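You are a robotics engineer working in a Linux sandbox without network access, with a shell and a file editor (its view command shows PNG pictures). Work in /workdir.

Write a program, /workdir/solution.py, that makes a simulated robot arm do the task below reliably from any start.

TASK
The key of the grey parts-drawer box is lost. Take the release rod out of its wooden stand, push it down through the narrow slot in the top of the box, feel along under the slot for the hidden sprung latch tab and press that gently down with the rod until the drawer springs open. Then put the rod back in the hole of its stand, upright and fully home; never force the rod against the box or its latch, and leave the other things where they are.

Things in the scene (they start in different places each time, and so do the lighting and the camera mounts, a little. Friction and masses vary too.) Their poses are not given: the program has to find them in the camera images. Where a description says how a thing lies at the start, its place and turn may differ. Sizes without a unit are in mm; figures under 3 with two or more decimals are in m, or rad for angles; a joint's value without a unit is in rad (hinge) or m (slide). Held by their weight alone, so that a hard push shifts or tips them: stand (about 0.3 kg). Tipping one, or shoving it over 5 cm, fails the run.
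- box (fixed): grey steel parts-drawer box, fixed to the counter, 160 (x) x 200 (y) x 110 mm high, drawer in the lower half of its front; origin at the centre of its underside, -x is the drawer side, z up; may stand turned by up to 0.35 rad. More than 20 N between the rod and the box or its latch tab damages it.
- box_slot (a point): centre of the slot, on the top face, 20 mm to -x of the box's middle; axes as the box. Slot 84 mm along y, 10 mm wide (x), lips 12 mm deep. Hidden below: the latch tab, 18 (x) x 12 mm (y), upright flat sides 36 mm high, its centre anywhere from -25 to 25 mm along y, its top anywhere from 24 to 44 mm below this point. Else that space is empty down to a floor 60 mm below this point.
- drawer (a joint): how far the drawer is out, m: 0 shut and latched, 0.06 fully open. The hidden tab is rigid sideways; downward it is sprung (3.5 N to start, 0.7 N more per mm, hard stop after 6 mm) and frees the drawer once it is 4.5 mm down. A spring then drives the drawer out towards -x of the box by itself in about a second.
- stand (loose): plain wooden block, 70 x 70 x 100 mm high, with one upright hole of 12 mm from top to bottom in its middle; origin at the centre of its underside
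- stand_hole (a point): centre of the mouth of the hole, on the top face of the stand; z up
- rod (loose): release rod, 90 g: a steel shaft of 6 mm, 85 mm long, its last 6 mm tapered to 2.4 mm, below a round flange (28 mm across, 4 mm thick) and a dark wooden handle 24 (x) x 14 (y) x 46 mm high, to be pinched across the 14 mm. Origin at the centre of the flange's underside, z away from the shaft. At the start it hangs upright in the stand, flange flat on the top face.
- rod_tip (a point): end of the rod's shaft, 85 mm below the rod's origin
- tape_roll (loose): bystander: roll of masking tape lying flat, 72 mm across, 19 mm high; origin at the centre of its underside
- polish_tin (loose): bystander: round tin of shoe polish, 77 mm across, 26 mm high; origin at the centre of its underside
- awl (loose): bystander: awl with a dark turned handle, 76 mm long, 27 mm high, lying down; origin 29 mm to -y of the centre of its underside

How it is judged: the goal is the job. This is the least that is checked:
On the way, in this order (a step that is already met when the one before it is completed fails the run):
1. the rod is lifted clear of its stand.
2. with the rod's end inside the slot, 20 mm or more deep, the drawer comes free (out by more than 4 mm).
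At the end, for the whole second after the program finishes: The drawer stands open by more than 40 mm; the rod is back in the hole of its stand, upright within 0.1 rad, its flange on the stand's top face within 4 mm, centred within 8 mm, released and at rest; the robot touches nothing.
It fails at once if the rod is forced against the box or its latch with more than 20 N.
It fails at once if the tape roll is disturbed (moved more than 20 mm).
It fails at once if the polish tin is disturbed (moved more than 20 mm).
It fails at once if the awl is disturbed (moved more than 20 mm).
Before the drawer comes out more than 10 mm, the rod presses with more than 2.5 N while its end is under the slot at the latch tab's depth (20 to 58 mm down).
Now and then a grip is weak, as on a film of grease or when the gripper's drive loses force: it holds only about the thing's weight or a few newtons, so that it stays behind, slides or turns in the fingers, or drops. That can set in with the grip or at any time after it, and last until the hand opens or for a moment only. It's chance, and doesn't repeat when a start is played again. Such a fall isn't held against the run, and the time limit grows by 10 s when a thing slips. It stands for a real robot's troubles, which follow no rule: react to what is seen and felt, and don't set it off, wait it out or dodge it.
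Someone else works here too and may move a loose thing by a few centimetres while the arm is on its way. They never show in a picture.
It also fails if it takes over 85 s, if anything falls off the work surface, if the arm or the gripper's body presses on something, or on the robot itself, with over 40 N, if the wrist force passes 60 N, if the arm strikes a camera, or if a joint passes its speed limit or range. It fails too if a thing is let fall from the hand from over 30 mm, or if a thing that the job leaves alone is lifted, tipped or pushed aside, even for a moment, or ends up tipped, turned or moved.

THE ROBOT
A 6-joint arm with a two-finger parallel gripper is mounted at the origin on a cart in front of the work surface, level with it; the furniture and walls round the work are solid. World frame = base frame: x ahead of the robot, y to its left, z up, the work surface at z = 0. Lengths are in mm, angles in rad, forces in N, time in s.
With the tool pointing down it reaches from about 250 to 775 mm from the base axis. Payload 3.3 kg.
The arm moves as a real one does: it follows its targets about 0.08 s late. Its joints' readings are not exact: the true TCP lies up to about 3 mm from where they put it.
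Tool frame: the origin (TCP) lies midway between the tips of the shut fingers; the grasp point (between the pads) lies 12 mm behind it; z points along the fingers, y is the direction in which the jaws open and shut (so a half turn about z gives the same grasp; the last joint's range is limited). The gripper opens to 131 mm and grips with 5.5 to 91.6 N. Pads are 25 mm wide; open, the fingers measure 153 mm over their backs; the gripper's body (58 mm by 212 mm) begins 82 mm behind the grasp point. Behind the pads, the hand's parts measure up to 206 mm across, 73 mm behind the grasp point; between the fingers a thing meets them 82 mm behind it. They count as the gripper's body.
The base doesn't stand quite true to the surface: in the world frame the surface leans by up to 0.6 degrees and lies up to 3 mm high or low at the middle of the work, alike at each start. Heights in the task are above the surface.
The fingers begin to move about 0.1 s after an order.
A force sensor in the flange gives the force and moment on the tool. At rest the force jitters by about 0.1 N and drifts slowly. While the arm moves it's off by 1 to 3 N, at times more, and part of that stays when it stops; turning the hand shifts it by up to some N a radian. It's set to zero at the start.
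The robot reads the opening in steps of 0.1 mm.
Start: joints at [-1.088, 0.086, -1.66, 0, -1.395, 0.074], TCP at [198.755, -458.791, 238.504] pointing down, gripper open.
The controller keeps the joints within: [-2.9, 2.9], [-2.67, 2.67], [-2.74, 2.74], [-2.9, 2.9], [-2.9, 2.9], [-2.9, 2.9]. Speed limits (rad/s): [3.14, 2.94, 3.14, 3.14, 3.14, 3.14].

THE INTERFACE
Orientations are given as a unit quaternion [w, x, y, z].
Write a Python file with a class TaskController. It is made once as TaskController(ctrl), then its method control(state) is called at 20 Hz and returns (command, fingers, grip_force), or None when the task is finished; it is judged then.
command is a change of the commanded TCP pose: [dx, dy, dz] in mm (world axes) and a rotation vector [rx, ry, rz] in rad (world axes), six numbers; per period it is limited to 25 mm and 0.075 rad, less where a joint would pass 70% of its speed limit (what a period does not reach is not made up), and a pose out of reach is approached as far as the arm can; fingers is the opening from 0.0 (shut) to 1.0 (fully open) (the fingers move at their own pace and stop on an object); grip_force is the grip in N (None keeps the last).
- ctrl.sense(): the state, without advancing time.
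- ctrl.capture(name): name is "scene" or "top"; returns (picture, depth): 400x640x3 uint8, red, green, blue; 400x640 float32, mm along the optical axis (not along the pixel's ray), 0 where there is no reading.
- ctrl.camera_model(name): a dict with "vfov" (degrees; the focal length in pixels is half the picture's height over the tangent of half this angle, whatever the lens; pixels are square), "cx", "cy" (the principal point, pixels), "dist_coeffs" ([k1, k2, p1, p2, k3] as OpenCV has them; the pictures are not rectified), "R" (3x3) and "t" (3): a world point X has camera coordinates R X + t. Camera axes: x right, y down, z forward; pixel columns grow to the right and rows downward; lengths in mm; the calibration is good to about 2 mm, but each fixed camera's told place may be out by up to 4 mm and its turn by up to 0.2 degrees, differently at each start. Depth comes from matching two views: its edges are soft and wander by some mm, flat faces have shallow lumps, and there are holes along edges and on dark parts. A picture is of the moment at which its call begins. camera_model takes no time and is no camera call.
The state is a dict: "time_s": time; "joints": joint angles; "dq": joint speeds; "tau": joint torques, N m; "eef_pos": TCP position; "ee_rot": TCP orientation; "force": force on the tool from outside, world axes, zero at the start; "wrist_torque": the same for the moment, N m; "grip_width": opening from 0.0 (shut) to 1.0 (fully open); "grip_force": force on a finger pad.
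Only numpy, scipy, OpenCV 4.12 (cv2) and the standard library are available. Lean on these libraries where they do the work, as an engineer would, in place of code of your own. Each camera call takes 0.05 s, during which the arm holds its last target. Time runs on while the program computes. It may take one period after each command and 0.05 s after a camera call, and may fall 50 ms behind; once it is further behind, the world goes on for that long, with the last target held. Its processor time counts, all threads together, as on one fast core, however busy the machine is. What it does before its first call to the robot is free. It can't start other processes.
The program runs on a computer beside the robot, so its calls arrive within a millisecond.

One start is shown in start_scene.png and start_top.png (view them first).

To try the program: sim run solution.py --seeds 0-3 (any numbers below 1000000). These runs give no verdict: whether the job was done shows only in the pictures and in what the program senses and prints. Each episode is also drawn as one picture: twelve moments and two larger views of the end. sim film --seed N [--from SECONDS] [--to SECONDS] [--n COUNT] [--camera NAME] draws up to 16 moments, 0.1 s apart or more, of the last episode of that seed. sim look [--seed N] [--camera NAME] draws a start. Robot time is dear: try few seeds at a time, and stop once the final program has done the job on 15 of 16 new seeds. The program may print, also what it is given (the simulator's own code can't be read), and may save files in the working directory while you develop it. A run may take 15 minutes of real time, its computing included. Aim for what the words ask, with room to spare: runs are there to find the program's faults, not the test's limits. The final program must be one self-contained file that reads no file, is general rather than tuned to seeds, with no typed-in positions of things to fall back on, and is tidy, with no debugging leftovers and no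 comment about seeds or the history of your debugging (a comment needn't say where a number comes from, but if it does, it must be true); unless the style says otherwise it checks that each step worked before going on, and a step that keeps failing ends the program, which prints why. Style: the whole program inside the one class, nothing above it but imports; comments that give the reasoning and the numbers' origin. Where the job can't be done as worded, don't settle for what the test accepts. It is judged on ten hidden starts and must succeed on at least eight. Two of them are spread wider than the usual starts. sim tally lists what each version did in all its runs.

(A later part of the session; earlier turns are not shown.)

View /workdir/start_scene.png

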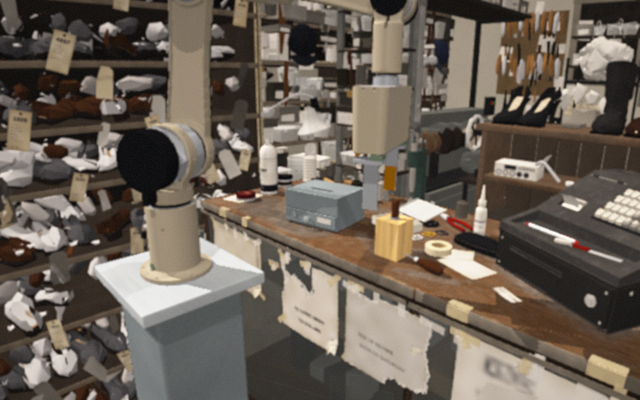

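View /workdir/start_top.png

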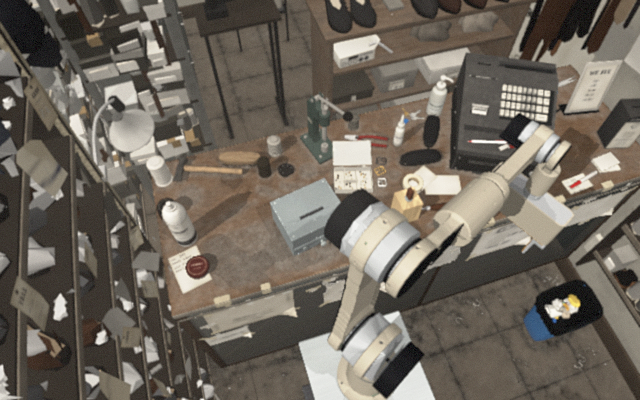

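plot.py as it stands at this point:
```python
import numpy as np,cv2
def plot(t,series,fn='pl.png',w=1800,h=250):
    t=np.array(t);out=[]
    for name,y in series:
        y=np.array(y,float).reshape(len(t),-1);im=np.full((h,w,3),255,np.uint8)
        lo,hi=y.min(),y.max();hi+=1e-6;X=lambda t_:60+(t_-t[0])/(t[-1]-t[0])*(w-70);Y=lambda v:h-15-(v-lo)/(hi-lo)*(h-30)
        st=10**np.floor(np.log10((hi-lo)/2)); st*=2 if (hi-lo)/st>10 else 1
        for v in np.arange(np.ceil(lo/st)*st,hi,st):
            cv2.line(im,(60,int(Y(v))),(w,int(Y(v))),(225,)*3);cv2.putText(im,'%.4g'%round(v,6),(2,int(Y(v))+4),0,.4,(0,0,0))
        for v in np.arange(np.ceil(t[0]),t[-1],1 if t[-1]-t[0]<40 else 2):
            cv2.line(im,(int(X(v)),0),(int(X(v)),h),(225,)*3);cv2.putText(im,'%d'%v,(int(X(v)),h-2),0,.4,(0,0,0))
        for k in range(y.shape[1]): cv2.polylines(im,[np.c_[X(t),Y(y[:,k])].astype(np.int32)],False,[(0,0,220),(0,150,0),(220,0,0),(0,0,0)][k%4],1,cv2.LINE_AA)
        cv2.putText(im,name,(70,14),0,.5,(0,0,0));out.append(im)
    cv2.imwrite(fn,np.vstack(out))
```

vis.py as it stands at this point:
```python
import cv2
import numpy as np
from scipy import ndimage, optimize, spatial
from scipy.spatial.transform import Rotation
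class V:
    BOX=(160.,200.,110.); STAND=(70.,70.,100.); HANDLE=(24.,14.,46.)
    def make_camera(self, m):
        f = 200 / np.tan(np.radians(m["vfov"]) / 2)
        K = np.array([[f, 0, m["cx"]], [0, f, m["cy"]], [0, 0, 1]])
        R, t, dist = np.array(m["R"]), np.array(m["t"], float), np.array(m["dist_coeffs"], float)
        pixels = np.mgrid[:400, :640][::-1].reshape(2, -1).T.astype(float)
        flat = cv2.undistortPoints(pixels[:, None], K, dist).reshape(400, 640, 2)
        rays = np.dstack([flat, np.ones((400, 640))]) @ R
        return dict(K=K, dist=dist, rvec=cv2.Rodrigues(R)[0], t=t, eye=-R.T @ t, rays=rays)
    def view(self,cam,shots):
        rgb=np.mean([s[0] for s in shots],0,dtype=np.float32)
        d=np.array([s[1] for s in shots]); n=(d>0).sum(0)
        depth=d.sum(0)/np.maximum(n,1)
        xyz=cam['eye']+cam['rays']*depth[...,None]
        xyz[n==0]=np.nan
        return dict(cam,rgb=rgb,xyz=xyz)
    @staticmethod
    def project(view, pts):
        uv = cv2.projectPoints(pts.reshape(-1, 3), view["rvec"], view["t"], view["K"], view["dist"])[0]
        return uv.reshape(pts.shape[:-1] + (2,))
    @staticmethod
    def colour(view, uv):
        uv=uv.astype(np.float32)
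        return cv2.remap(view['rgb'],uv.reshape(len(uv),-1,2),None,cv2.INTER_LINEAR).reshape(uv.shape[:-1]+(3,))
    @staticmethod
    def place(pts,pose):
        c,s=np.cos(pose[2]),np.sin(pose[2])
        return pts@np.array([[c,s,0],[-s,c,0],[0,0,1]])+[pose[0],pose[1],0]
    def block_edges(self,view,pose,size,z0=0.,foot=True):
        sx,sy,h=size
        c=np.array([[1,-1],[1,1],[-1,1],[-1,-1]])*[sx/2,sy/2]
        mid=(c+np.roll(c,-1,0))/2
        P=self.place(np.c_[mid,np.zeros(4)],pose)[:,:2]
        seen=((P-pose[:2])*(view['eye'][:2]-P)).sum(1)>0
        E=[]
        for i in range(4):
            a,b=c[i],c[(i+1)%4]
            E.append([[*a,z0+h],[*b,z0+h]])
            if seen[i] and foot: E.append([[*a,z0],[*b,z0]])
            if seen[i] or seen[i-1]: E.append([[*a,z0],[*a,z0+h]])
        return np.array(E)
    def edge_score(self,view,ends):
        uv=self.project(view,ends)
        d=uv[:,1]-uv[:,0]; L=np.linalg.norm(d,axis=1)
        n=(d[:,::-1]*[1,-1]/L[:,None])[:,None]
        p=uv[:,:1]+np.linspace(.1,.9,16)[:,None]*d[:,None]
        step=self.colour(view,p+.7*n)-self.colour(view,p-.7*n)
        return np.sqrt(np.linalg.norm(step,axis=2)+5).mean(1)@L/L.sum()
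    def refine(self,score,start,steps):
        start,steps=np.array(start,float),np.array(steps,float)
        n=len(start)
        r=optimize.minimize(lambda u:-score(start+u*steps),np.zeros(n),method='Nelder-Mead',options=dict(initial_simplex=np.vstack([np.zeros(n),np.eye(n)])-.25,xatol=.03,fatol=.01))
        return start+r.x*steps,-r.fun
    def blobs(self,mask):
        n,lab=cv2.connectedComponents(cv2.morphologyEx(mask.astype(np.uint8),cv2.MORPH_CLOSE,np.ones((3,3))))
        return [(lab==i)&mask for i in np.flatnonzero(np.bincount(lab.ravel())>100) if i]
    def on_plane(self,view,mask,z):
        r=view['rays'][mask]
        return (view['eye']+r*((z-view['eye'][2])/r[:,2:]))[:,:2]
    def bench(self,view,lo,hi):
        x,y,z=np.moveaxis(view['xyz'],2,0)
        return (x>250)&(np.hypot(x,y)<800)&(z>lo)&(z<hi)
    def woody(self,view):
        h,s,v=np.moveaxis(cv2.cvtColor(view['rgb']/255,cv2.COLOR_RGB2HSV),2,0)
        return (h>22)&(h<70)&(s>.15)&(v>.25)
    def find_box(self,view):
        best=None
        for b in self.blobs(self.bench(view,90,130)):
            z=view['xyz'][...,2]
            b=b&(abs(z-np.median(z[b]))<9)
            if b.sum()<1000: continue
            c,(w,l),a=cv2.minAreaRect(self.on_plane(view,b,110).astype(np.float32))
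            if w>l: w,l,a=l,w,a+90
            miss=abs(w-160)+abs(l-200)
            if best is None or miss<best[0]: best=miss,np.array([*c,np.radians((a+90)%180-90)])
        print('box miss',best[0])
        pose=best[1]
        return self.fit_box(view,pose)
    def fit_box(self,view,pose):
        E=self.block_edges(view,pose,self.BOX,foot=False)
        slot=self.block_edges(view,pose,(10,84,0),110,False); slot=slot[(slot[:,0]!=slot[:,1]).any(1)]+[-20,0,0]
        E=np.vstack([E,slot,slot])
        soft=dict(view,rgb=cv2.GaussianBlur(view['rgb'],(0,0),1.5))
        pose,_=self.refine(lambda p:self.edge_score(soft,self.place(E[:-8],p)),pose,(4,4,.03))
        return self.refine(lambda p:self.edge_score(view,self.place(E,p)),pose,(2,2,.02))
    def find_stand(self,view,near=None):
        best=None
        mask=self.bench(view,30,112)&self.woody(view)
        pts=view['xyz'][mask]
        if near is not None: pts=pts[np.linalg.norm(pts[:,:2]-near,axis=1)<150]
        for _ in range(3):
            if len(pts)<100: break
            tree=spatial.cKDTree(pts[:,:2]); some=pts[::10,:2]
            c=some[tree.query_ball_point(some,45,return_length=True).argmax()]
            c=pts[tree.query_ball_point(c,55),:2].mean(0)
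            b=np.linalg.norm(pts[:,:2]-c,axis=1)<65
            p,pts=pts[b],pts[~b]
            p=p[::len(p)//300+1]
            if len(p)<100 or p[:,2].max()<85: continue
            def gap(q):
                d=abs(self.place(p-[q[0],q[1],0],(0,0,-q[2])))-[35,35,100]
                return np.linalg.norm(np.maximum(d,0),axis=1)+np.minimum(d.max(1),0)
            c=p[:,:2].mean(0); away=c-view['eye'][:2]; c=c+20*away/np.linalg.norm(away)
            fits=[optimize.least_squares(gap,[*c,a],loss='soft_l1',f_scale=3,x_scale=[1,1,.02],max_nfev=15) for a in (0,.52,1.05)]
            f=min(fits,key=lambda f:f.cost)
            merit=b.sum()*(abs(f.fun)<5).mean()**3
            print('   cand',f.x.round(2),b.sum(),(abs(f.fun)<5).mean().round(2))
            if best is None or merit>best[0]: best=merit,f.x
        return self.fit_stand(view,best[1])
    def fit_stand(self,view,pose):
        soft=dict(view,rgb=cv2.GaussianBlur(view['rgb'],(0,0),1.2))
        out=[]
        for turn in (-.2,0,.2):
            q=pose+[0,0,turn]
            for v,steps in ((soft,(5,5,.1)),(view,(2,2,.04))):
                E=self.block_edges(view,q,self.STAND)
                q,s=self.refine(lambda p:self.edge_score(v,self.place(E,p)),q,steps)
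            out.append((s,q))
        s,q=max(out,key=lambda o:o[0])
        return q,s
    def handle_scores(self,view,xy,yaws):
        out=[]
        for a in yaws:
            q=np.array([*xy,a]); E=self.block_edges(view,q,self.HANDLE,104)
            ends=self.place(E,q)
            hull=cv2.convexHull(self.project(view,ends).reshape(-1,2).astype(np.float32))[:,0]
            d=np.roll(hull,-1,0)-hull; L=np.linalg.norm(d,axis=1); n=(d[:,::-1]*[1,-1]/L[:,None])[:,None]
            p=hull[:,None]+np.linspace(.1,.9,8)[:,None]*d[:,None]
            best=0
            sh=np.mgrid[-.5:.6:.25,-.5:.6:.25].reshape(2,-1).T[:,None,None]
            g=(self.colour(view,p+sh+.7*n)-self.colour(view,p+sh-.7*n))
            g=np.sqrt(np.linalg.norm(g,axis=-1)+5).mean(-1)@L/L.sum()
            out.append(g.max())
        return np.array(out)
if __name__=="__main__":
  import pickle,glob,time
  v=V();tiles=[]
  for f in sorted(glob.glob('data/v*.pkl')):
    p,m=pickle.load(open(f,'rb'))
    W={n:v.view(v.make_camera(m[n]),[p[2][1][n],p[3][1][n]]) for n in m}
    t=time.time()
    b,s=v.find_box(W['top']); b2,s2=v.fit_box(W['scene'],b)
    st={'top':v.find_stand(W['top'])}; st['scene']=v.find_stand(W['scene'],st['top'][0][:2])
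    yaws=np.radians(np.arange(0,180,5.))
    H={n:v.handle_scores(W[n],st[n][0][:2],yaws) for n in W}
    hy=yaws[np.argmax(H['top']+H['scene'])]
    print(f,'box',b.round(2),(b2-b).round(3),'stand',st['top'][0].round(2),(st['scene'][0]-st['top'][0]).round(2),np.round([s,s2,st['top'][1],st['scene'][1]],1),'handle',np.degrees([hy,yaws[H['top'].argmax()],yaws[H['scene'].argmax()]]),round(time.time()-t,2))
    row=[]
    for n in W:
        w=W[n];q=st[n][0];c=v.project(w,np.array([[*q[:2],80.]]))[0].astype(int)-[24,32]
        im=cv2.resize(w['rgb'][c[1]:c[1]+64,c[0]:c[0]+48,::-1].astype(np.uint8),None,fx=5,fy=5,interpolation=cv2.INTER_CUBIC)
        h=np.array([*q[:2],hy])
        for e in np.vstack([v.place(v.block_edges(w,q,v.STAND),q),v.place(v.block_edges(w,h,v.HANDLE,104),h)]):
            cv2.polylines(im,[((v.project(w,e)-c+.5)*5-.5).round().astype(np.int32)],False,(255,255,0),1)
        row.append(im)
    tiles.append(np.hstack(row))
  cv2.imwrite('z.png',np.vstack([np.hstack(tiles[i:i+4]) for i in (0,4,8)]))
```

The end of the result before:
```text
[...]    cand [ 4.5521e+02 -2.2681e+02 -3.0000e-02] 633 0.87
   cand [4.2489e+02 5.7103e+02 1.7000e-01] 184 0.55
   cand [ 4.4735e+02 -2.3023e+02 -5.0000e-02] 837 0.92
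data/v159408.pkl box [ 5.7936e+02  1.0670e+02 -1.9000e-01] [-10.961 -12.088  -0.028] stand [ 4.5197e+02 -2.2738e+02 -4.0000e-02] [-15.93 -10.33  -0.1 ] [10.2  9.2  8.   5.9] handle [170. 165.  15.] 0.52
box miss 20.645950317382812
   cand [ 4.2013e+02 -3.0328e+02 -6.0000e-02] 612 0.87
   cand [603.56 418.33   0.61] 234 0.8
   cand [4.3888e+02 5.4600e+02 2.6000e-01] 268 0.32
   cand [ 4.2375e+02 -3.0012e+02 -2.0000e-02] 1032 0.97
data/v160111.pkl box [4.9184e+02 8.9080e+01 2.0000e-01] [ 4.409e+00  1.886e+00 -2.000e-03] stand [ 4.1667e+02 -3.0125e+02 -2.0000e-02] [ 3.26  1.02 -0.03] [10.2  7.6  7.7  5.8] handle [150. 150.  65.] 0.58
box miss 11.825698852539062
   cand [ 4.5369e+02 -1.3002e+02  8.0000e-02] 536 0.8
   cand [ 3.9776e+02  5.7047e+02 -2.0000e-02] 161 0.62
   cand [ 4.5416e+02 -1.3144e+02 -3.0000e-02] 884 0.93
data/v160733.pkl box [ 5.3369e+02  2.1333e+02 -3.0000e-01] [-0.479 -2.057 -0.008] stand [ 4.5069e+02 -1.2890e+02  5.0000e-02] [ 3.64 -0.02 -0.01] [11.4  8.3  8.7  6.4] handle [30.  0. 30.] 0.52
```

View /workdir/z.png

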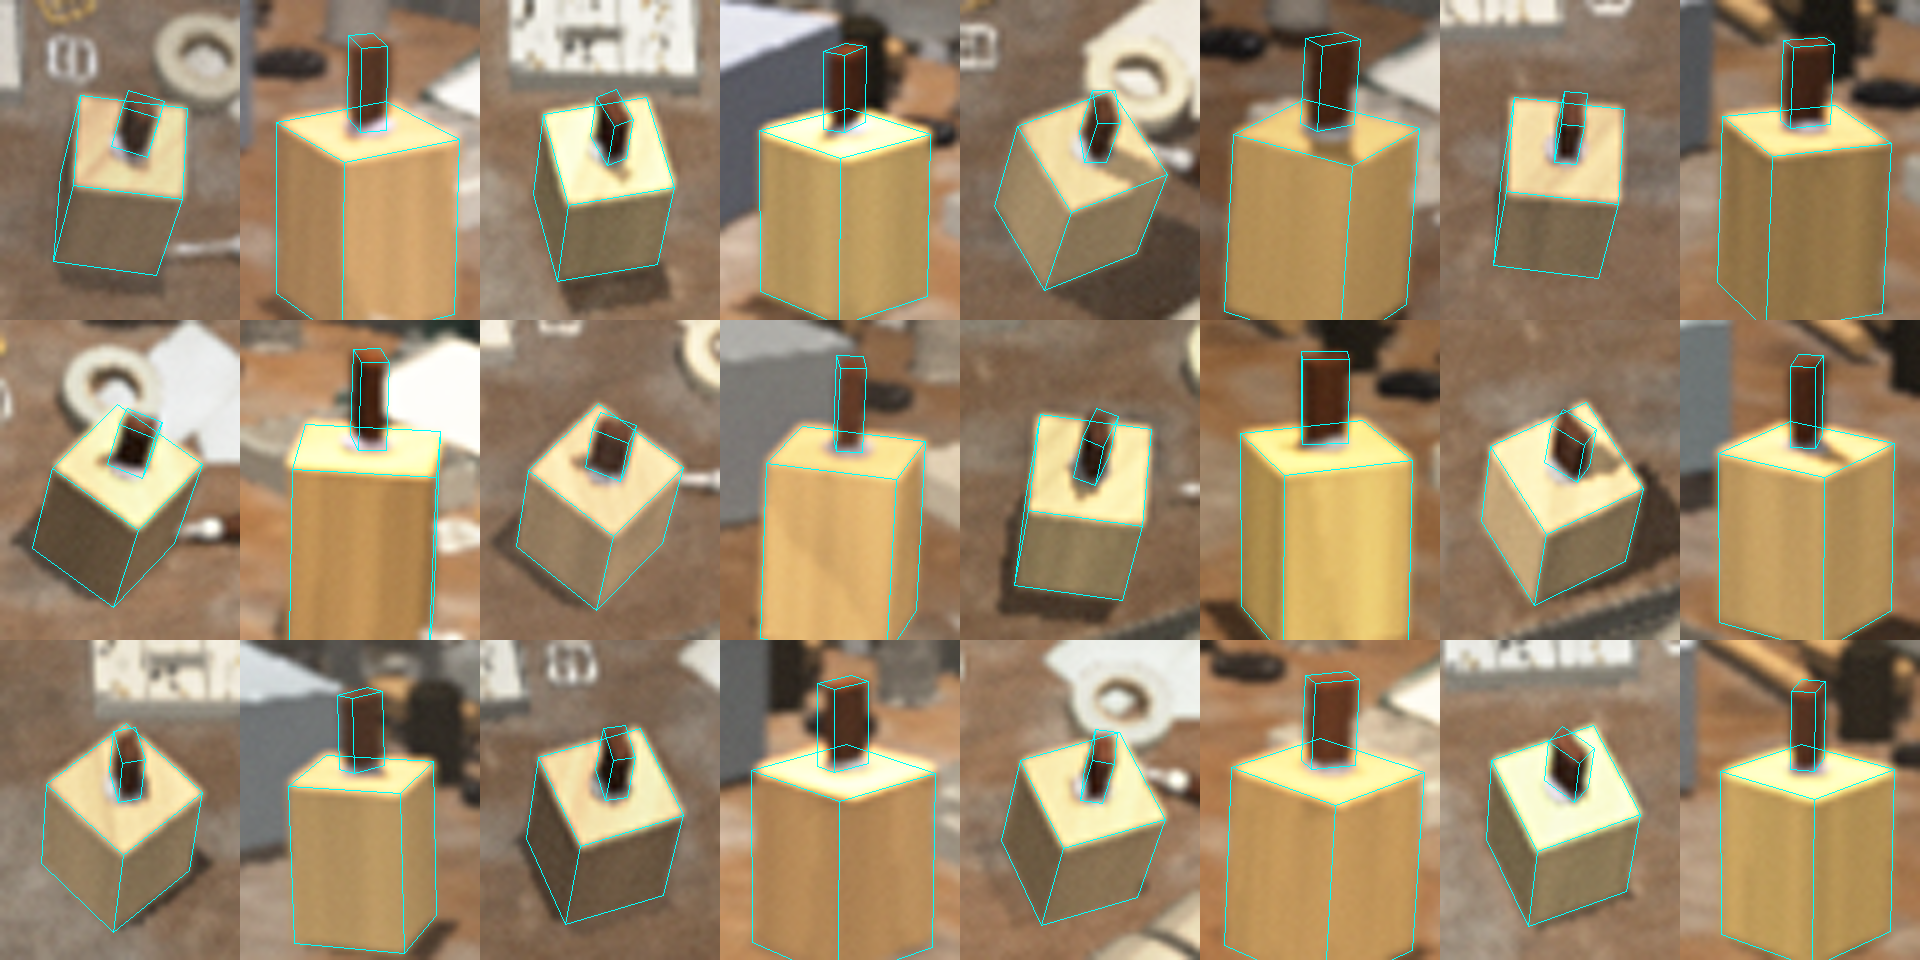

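```bash
cd /workdir; python3 - <<'E'
s=open('vis.py').read().split('if __name__')[0]
s=s.replace("        print('box miss',best[0])\n","").replace("            print('   cand',f.x.round(2),b.sum(),(abs(f.fun)<5).mean().round(2))\n","")
s+='''
import pickle
class TaskController(V):
    def __init__(s,ctrl):
        s.c=ctrl; s.cams={n:s.make_camera(ctrl.camera_model(n)) for n in('top','scene')}
        s.st=ctrl.sense(); s.p=s.st['eef_pos'].copy(); s.R=Rotation.from_quat(s.st['ee_rot'],scalar_first=True)
        s.g=s.run(); s.log=[]; s.pics=[]; s.open=1.; s.gf=60
    def look(s,n,k=2):
        sh=[s.c.capture(n) for i in range(k)]; s.pics.append((n,s.st,sh)); return s.view(s.cams[n],sh)
    def step(s,p,R=None):
        R=s.R if R is None else R
        c=np.r_[p-s.p,(R*s.R.inv()).as_rotvec()]; s.p,s.R=np.array(p,float),R
        yield c
    def wait(s,n):
        for i in range(n): yield np.zeros(6)
    def mv(s,p,yaw=None,v=300):
        p0,R0=s.p.copy(),s.R; d=np.array(p,float)-p0
        r=np.zeros(3) if yaw is None else (Rotation.from_euler('xz',[np.pi,yaw])*R0.inv()).as_rotvec()
        n=int(max(np.linalg.norm(d)/v*20,np.linalg.norm(r)/.06,2*np.linalg.norm(d)**.5/3)*1.5)+2
        for i in range(1,n+1):
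            u=i/n;u=u*u*(3-2*u); yield from s.step(p0+u*d,Rotation.from_rotvec(r*u)*R0)
    def tare(s):
        yield from s.wait(7)
        s.f0=np.mean([l[0]['force'] for l in s.log[-4:]],0); s.m0=np.mean([l[0]['wrist_torque'] for l in s.log[-4:]],0)
    def guard(s,d,v,fz=1.5,m=.15):
        yield from s.tare()
        d=np.array(d,float); n=int(np.linalg.norm(d)/v*20)
        for i in range(n+3):
            yield from s.step(s.p+d/n*(i<n))
            F=s.st['force']-s.f0; M=s.st['wrist_torque']-s.m0
            if F[2]>fz or np.hypot(*M[:2])>m:
                e=s.st['eef_pos'].copy()
                print(round(s.st['time_s'],2),'contact',e.round(1),F.round(2),M.round(3),(s.p-e).round(1))
                u=d/np.linalg.norm(d)
                yield from s.step(s.p+u*((e-s.p)@u))
                return e
    def run(s):
        yield from s.mv([65,-280,300],-1.3); yield from s.wait(3)
        T,S=s.look('top'),s.look('scene')
        box,_=s.find_box(T); a,_=s.find_stand(T); b,_=s.find_stand(S,a[:2]); b2,_=s.fit_box(S,box)
        yaws=np.radians(np.arange(-90,90,5.)); hy=yaws[(s.handle_scores(T,a[:2],yaws)+s.handle_scores(S,b[:2],yaws)).argmax()]
        def fuse(a,b):
            u=a[:2]-S['eye'][:2]; u=np.array([-u[1],u[0]])/np.linalg.norm(u); return a[:2]+.5*u*((b-a)[:2]@u)
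        xy=fuse(a,b); bx=fuse(box,b2); print(a,b,box,b2,hy,xy,bx)
        s.open=46/131
        yield from s.mv([*xy,180],hy); yield from s.wait(3)
        c,_=s.find_stand(s.look('scene'),b[:2]); print('moved',c-b)
        xy=xy+(c-b)[:2]
        yield from s.mv([*xy,112])
        e=yield from s.guard([0,0,-20],10); ztop=e[2]
        yield from s.mv([*xy,ztop+6]); yield from s.tare(); s.open=0
        yield from s.wait(20); print('w',s.st['grip_width']*131,s.st['grip_force'],s.st['wrist_torque']-s.m0)
        s.look('scene')
        yield from s.mv([*xy,ztop+6+125],v=120); yield from s.wait(4)
        c2,_=s.find_stand(s.look('scene'),b[:2]); print('moved',c2-c)
        ex=np.array([np.cos(box[2]),np.sin(box[2]),0]); ey=np.array([-ex[1],ex[0],0])
        slot=np.r_[bx,ztop+10+91]-20*ex
        yield from s.mv(slot+[0,0,30],box[2]); yield from s.wait(4); s.look('scene'); s.look('top')
        yield from s.mv(slot+[0,0,8]+12*ex)
        e=yield from s.guard([0,0,-20],10); slot[2]=e[2]
        for dx in (0,5,-5,10,-10):
            yield from s.mv(np.r_[s.p[:2],slot[2]+4]); yield from s.mv(slot+[0,0,4]+dx*ex)
            e=yield from s.guard([0,0,-57],12,m=.4)
            if e is None or e[2]<slot[2]-15: break
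        else: return
        slot+=dx*ex
        if e is None:
            for sg in (1,-1):
                e=yield from s.guard(((slot-s.p)@ey+sg*24)*ey,12)
                if e is not None: break
            y=(e-slot)@ey
            yield from s.mv(s.p-sg*3*ey); yield from s.mv(np.r_[s.p[:2],slot[2]-17]); yield from s.mv(slot+(y+sg*8.5)*ey-[0,0,17])
            e=yield from s.guard([0,0,-35],12)
        yield from s.wait(5)
        for i in range(50):
            yield from s.step(s.p-[0,0,.2])
            if s.st['force'][2]-s.f0[2]>9.5: break
        yield from s.wait(5)
        yield from s.mv(np.r_[s.p[:2],slot[2]+30],v=100); s.look('scene'); s.look('top')
        xy=xy+(c2-c)[:2]
        yield from s.mv([*xy,ztop+91+30],hy);yield from s.wait(4)
        c3,_=s.find_stand(s.look('scene'),b[:2]); print('moved',c3-c2); xy=xy+(c3-c2)[:2]
        yield from s.mv([*xy,ztop+91+4])
        e=yield from s.guard([0,0,-20],12)
        if e is None:
            yield from s.mv([*xy,ztop+12],v=60); yield from s.guard([0,0,-12],10)
            s.open=46/131; yield from s.wait(12); yield from s.mv([*xy,200])
    def control(s,st):
        s.st=st; s.log.append((st,s.p.copy()))
        c=next(s.g,None)
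        if c is None:
            m={n:s.c.camera_model(n) for n in s.cams}; k=int(abs(m['top']['t'][0])*1000); print(k)
            pickle.dump((s.log,s.pics,m),open(f'data/r{k}.pkl','wb')); return None
        return c,s.open,s.gf
'''
open('ex3.py','w').write(s)
E
sim run ex3.py --seeds 0-1
cat > pr.py <<'E'
import pickle,sys,numpy as np
from plot import plot
log=pickle.load(open(f'data/r{sys.argv[1]}.pkl','rb'))[0]
a,b=(float(x) for x in sys.argv[2:4]) if len(sys.argv)>2 else (0,999)
log=[l[:2] for l in log if a<=l[0]['time_s']<=b]
plot([s['time_s'] for s,_ in log],[('F',[s['force'] for s,_ in log]),('M',[s['wrist_torque'] for s,_ in log]),('z',[s['eef_pos'][2] for s,_ in log]),('err',[np.clip(s['eef_pos']-p,-4,4) for s,p in log]),('grip',[[s['grip_force'],min(50,131*s['grip_width'])] for s,p in log])],h=220)
E
```

```text
seed 0: ran (36.51 s, 0.91 s of it while the program computed)
  peaks (forces smoothed over 0.04 s; joint_speed as a share of its limit): {'wrist_N': 12.44, 'joint_speed': 0.26}
  printed:
    [ 4.97576715e+02 -8.49681478e+01  4.38000586e-01] [ 4.99445110e+02 -8.37266582e+01  4.39112901e-01] [ 5.77908768e+02  1.69953743e+02 -3.31861820e-01] [ 5.80499359e+02  1.70464092e+02 -3.48183930e-01] -0.08726646259971647 [497.71058876 -85.10885566] [578.51157467 169.4227593 ]
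    moved [0.99586091 1.20385218 0.00127526]
    7.29 contact [498.8 -84.2  98.2] [-1.28  0.98  7.8 ] [0.339 0.299 0.037] [-0.1  0.3 -1.2]
    w 13.715154749199574 59.958364963531494 [0.00390429 0.01092463 0.00026754]
    moved [ 2.07360297  1.55868952 -0.00731764]
    14.49 contact [571.3 172.  199.7] [-0.09 -0.26  4.33] [-0.074  0.14  -0.007] [-0.3 -0.  -3. ]
    20.84 contact [558.9 177.  145.5] [ 2.05 -1.64  0.33] [-0.348 -0.589  0.002] [1.7 1.8 1.2]
    22.84 contact [562.7 184.4 174. ] [-0.4   0.23  5.72] [-0.002  0.199  0.004] [-0.1  0.3 -1.5]
    moved [-1.69027168 -1.14826316  0.0091499 ]
    33.81 contact [499.2 -83.6 104.3] [-0.39  0.07  7.91] [0.096 0.303 0.01 ] [-0.1  0.1 -1.1]
    159263
seed 1: ran (37.93 s, 0.73 s of it while the program computed)
  peaks (forces smoothed over 0.04 s; joint_speed as a share of its limit): {'wrist_N': 14.43, 'joint_speed': 0.24}
  printed:
    [ 400.97124965 -197.05770462    1.0725109 ] [ 404.30836081 -206.49733687   -0.48136302] [4.56889991e+02 1.84159087e+02 3.10645786e-01] [4.55622164e+02 1.77056452e+02 2.99779200e-01] -0.7853981633974483 [ 404.08940929 -200.44185347] [458.19862765 183.16501102]
    moved [-0.42219035 -0.27722383  1.57527695]
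    6.8 contact [ 403.9 -200.7   97.8] [-1.56  1.68 11.79] [0.642 0.188 0.061] [-0.3 -0.  -1.3]
    w 22.145570971184636 59.99539243377512 [-0.00860328  0.01545838  0.01187806]
    moved [ 1.28008988  1.08998118 -1.57451846]
    14.58 contact [451.  180.6 199.4] [-0.67  0.07  7.88] [-0.064  0.112  0.001] [-0.4  0.2 -2.6]
    22.38 contact [433.2 195.6 146.8] [-0.41 -0.74  0.2 ] [-0.062  0.144 -0.009] [-0.3  0.9 -0.4]
    23.63 contact [430.9 203.2 183. ] [ 0.27  0.12 -0.27] [ 0.057 -0.154 -0.002] [-0.3  0.5 -1.7]
    moved [-0.13761114 -0.1393291   1.56992472]
    35.43 contact [ 404.9 -200.1  103.9] [-1.88  0.88 14.61] [ 0.174  0.356 -0.006] [-0.1  0.3 -1.5]
    156512
seed 0 drawn, picture: /workdir/pics/film_21_0.png
seed 1 drawn, picture: /workdir/pics/film_21_1.png
2 run
```

```bash
cd /workdir; python3 pr.py 159263; cp pl.png pl0.png; python3 pr.py 156512
```

View /workdir/pl0.png

View /workdir/pl.png

View /workdir/pics/film_21_0.png

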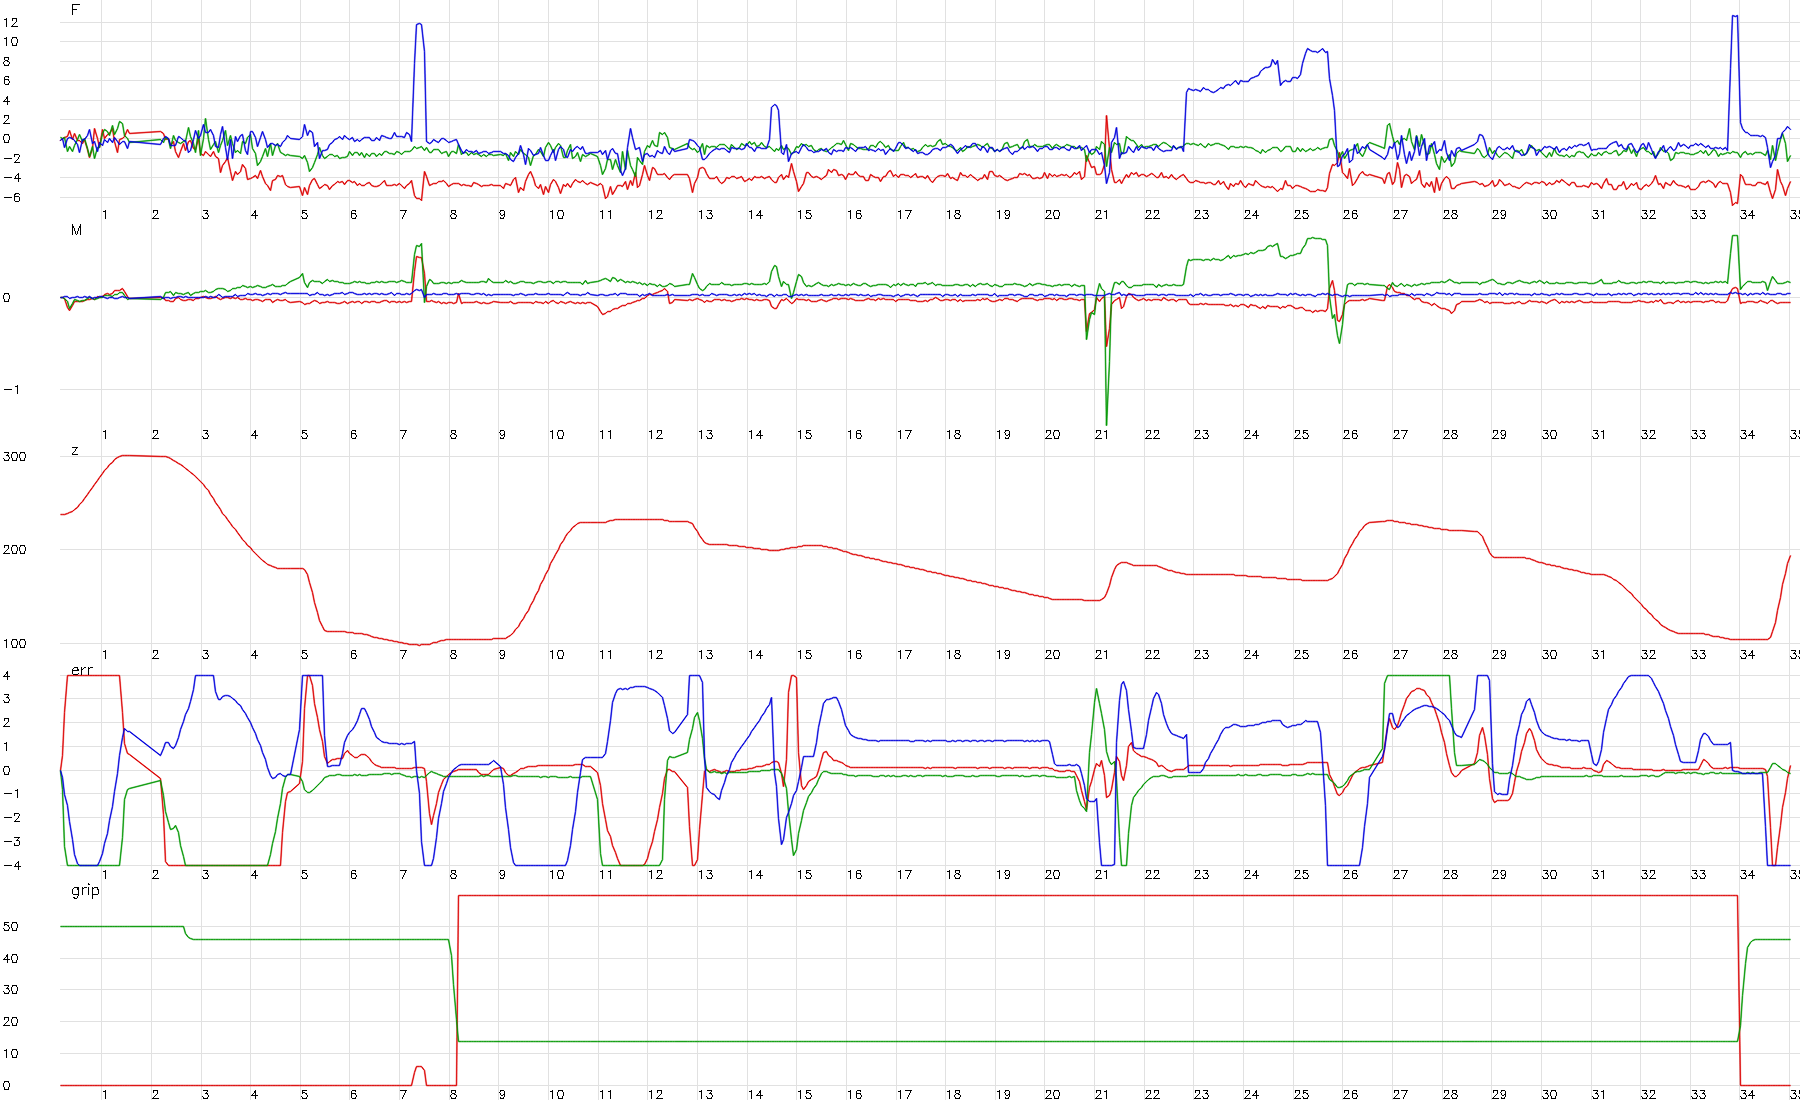

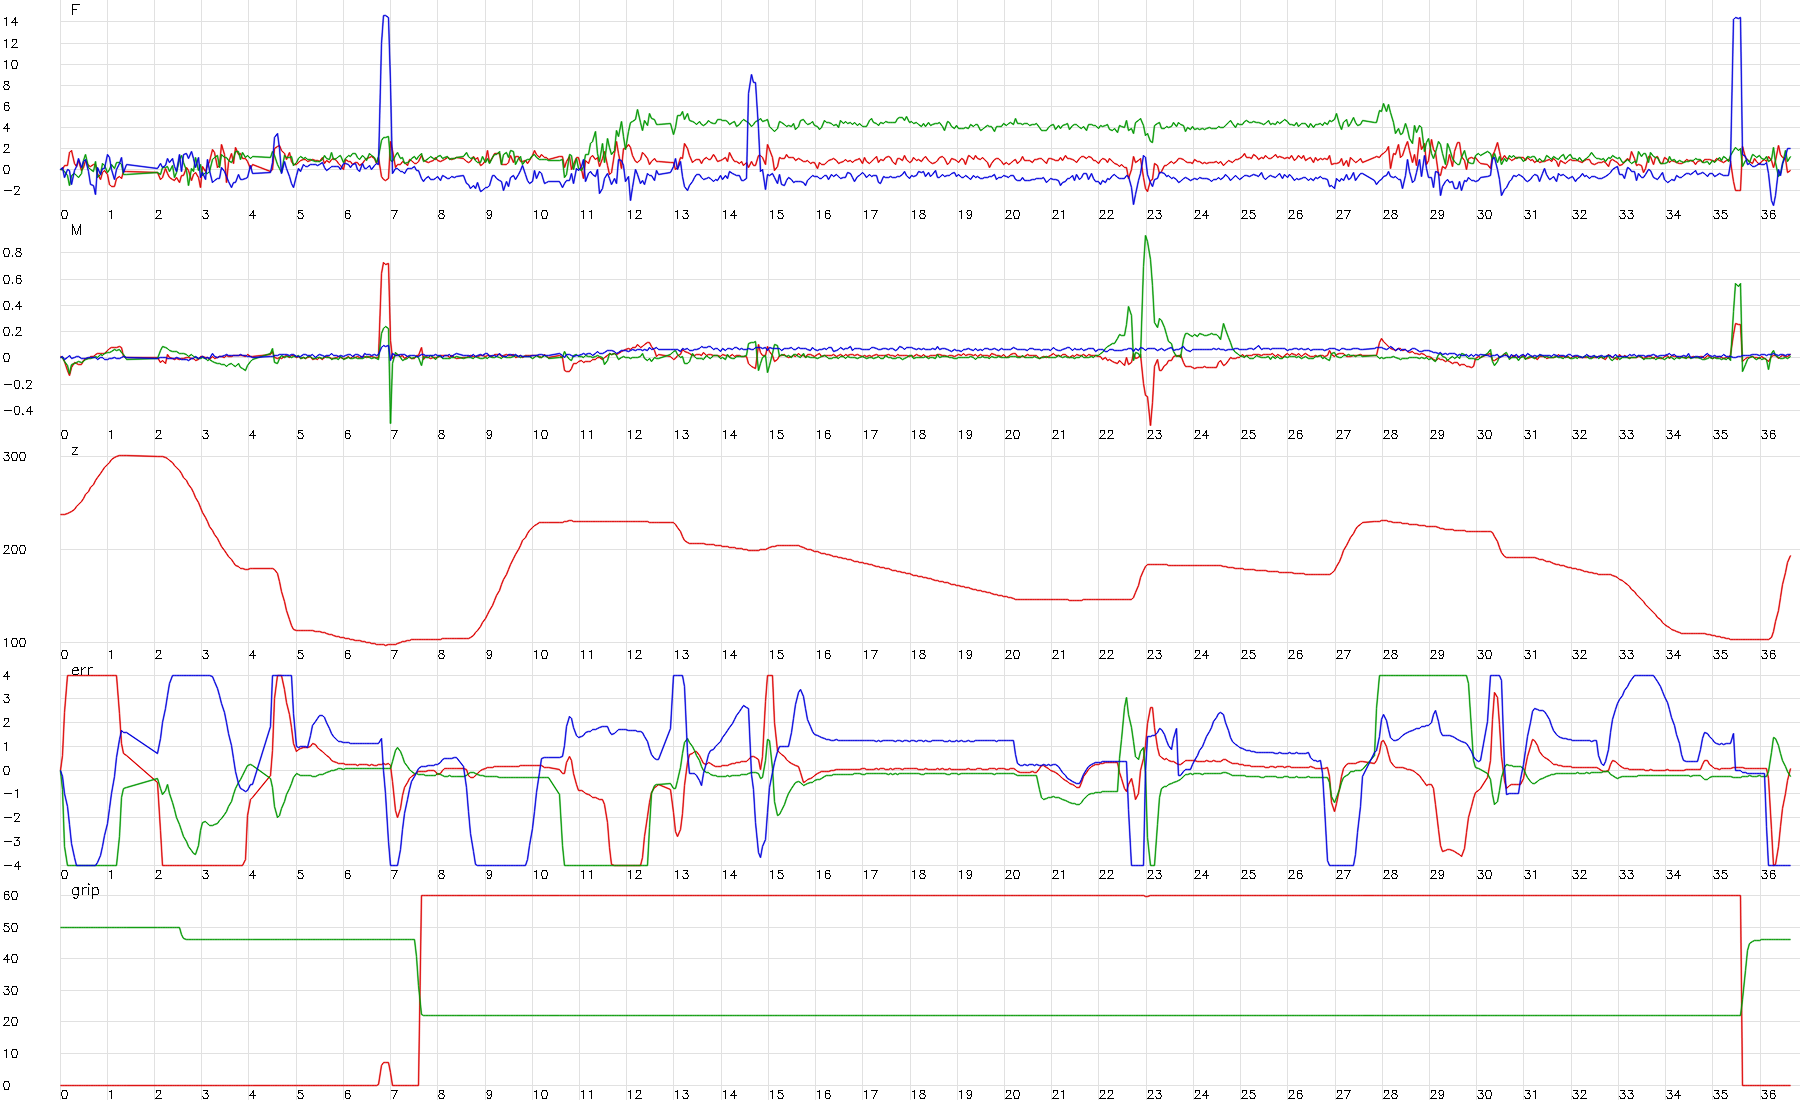

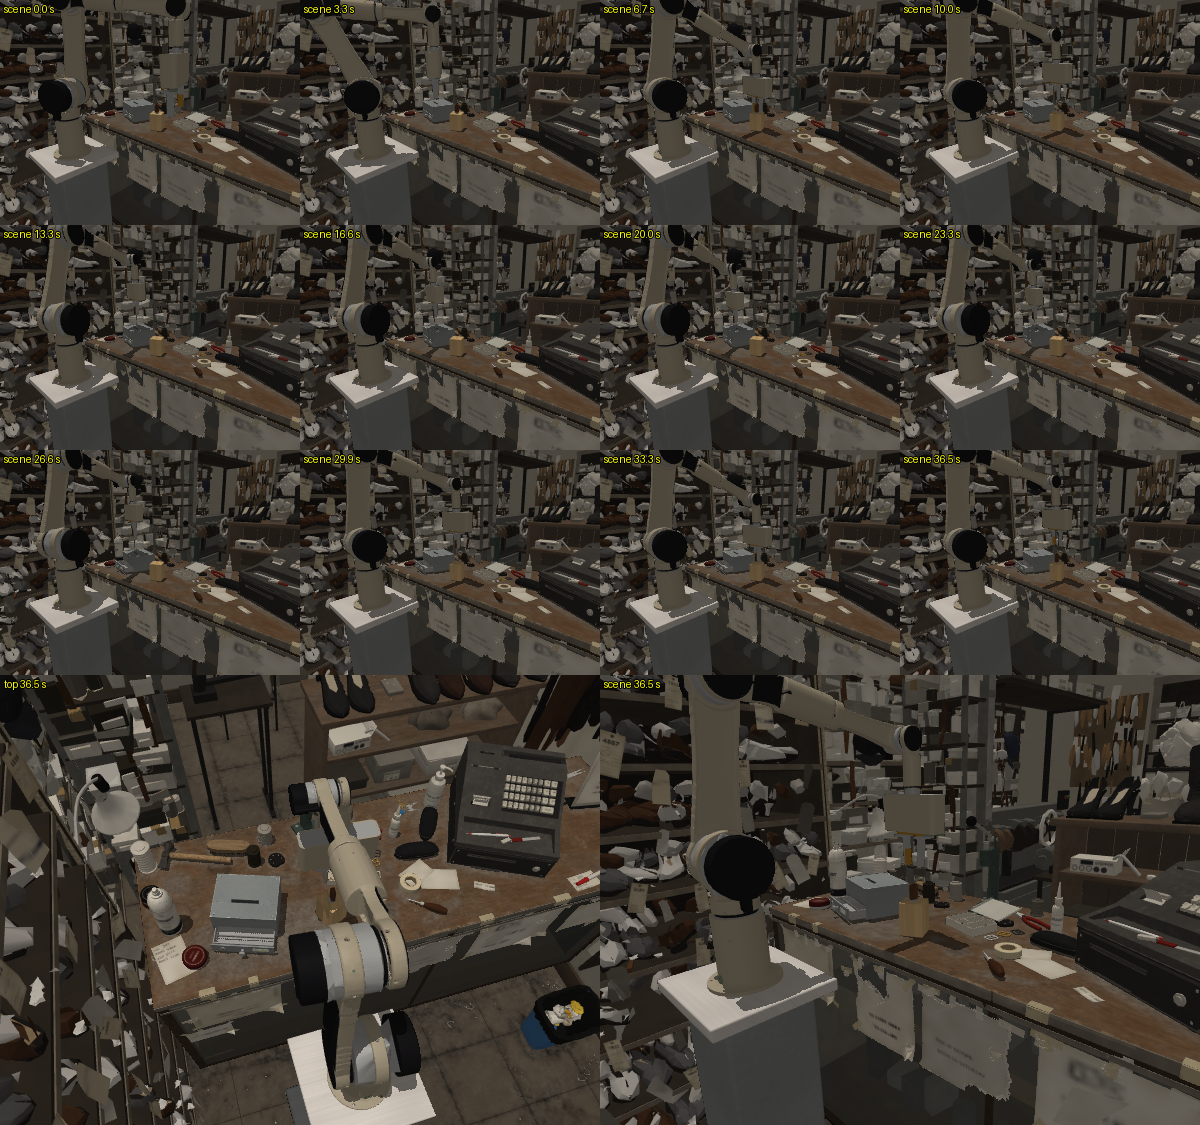

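```bash
cd /workdir; cat > pv.py <<'E'
import pickle,sys,numpy as np,cv2
from vis import V
v=V();rows=[]
for k in sys.argv[1:]:
    log,pics,m=pickle.load(open(f'data/r{k}.pkl','rb'))[:3];C={n:v.make_camera(m[n]) for n in m};r=[]
    for n,st,sh in pics[2:]:
        w=v.view(C[n],sh);c=v.project(w,st['eef_pos'][None]-[0,0,40])[0].astype(int)-[22,45]
        im=cv2.resize(w['rgb'][c[1]:c[1]+90,c[0]:c[0]+44,::-1].astype(np.uint8),None,fx=5,fy=5,interpolation=cv2.INTER_CUBIC)
        for dz in (0,6,91): cv2.circle(im,tuple(((v.project(w,st['eef_pos'][None]-[0,0,dz])[0]-c+.5)*5).astype(int)),2,(0,255,0))
        r.append(im)
    rows.append(np.hstack(r))
cv2.imwrite('z.png',np.vstack(rows))
E
python3 pv.py 159263 156512
```

View /workdir/z.png

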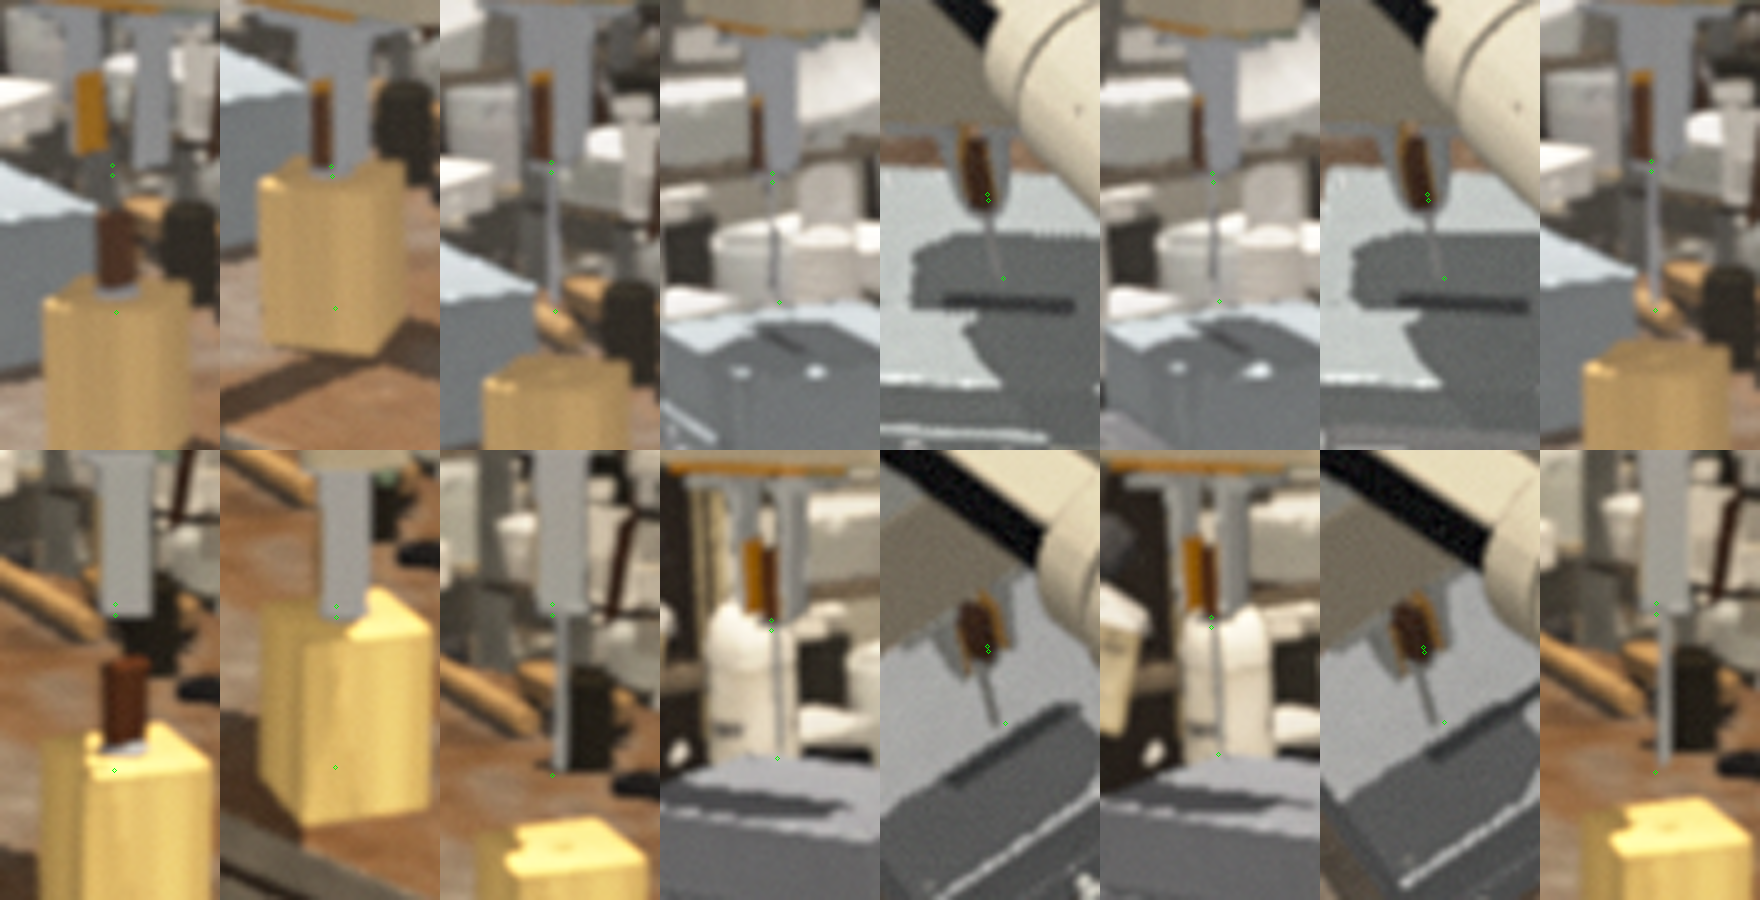

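```bash
cd /workdir; cat > hy.py <<'E'
import pickle,glob,numpy as np,cv2,time
from vis import V
from scipy import optimize
v=V();np.set_printoptions(precision=1,suppress=True,linewidth=200)
def costs(w,xy,yaws,G):
    # render-and-compare, background inpainted round each candidate
    c=v.project(w,np.array([[*xy,127.]]))[0].round().astype(int)-[12,15]
    I=(w['rgb'][c[1]:c[1]+30,c[0]:c[0]+24]/255)**G
    def alpha(P,sh):
        m=np.zeros((240,192),np.uint8)
        cv2.fillConvexPoly(m,cv2.convexHull((((P-c+sh+.5)*8-.5)*16).astype(np.int32)),255,shift=4)
        return cv2.resize(m,(24,30),interpolation=cv2.INTER_AREA)/255.
    return I,alpha
out=[]
for f in sorted(glob.glob('data/v*.pkl')):
    p,m=pickle.load(open(f,'rb'))
    W={n:v.view(v.make_camera(m[n]),[p[2][1][n],p[3][1][n]]) for n in m}
    st={'top':v.find_stand(W['top'])[0]}; st['scene']=v.find_stand(W['scene'],st['top'][:2])[0]
    out.append((f,W,st))
    yaws=np.radians(np.arange(-90,90,5.)); line=f[6:12]
    for G in (1,2.2):
        H={n:v.handle_scores(dict(W[n],rgb=255*(W[n]['rgb']/255)**G),st[n][:2],yaws) for n in W}
        line+=str(np.degrees([yaws[np.argmax(H['top']+H['scene'])],yaws[H['top'].argmax()],yaws[H['scene'].argmax()]]))
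        S=[]
        for n in W:
            w=dict(W[n],rgb=255*(W[n]['rgb']/255)**G);q=st[n]
            r,_=v.refine(lambda a:v.edge_score(w,v.place(v.block_edges(w,q,(a[3],a[3],100)),a)),[*q,70],(1,1,.02,2)); S.append(r[3])
        line+=str(np.array(S))+'   '
    print(line.replace('np.float64',''))
    
import io,contextlib
T=[]
for f,W,st in out:
    r=[]
    for n in W:
        c=v.project(W[n],np.array([[*st[n][:2],127.]]))[0].round().astype(int)-[10,14]
        r.append(cv2.resize((255*(W[n]['rgb'][c[1]:c[1]+28,c[0]:c[0]+20,::-1]/255)**.7).astype(np.uint8),None,fx=11,fy=11,interpolation=cv2.INTER_NEAREST))
    T.append(np.hstack(r))
cv2.imwrite('z.png',np.vstack([np.hstack(T[i:i+4]) for i in (0,4,8)]))
E
python3 hy.py | grep -v -e cand -e miss
```

View /workdir/z.png

```text
121139[ 55. -10.  20.][70.7 70.7]   [10.  0. 15.][70.  71.4]   
140039[10. -5. 30.][71.8 76.8]   [10.  0. 30.][71.4 75.2]   
142128[-15. -15.  60.][70.4 69.7]   [-10. -10. -55.][69.7 69.2]   
150079[-25. -25. -45.][71.3 72. ]   [-20. -20. -45.][70.5 72.6]   
151836[45. 55. 40.][71.5 72.4]   [45. 55. 45.][71.5 73.1]   
154318[45. 55. 40.][71.3 71.7]   [45. 50. 40.][70.9 71.3]   
156512[-45. -25.  15.][71.4 70.8]   [-15. -15.  10.][70.4 70.5]   
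157951[35.  0. 35.][72.2 71.8]   [30. 10. 30.][71.3 71.4]   
159263[-5. -5. 70.][71.1 73.1]   [ 0. -5. 75.][70.4 72.3]   
159408[-10. -15.  15.][71.2 70.9]   [ -5. -10.  15.][70.5 75.4]   
160111[-30. -30.  65.][71.7 70.8]   [-25. -25.  70.][71.  71.2]   
160733[30.  0. 30.][71.3 71.5]   [25.  5. 30.][70.8 71.6]
```

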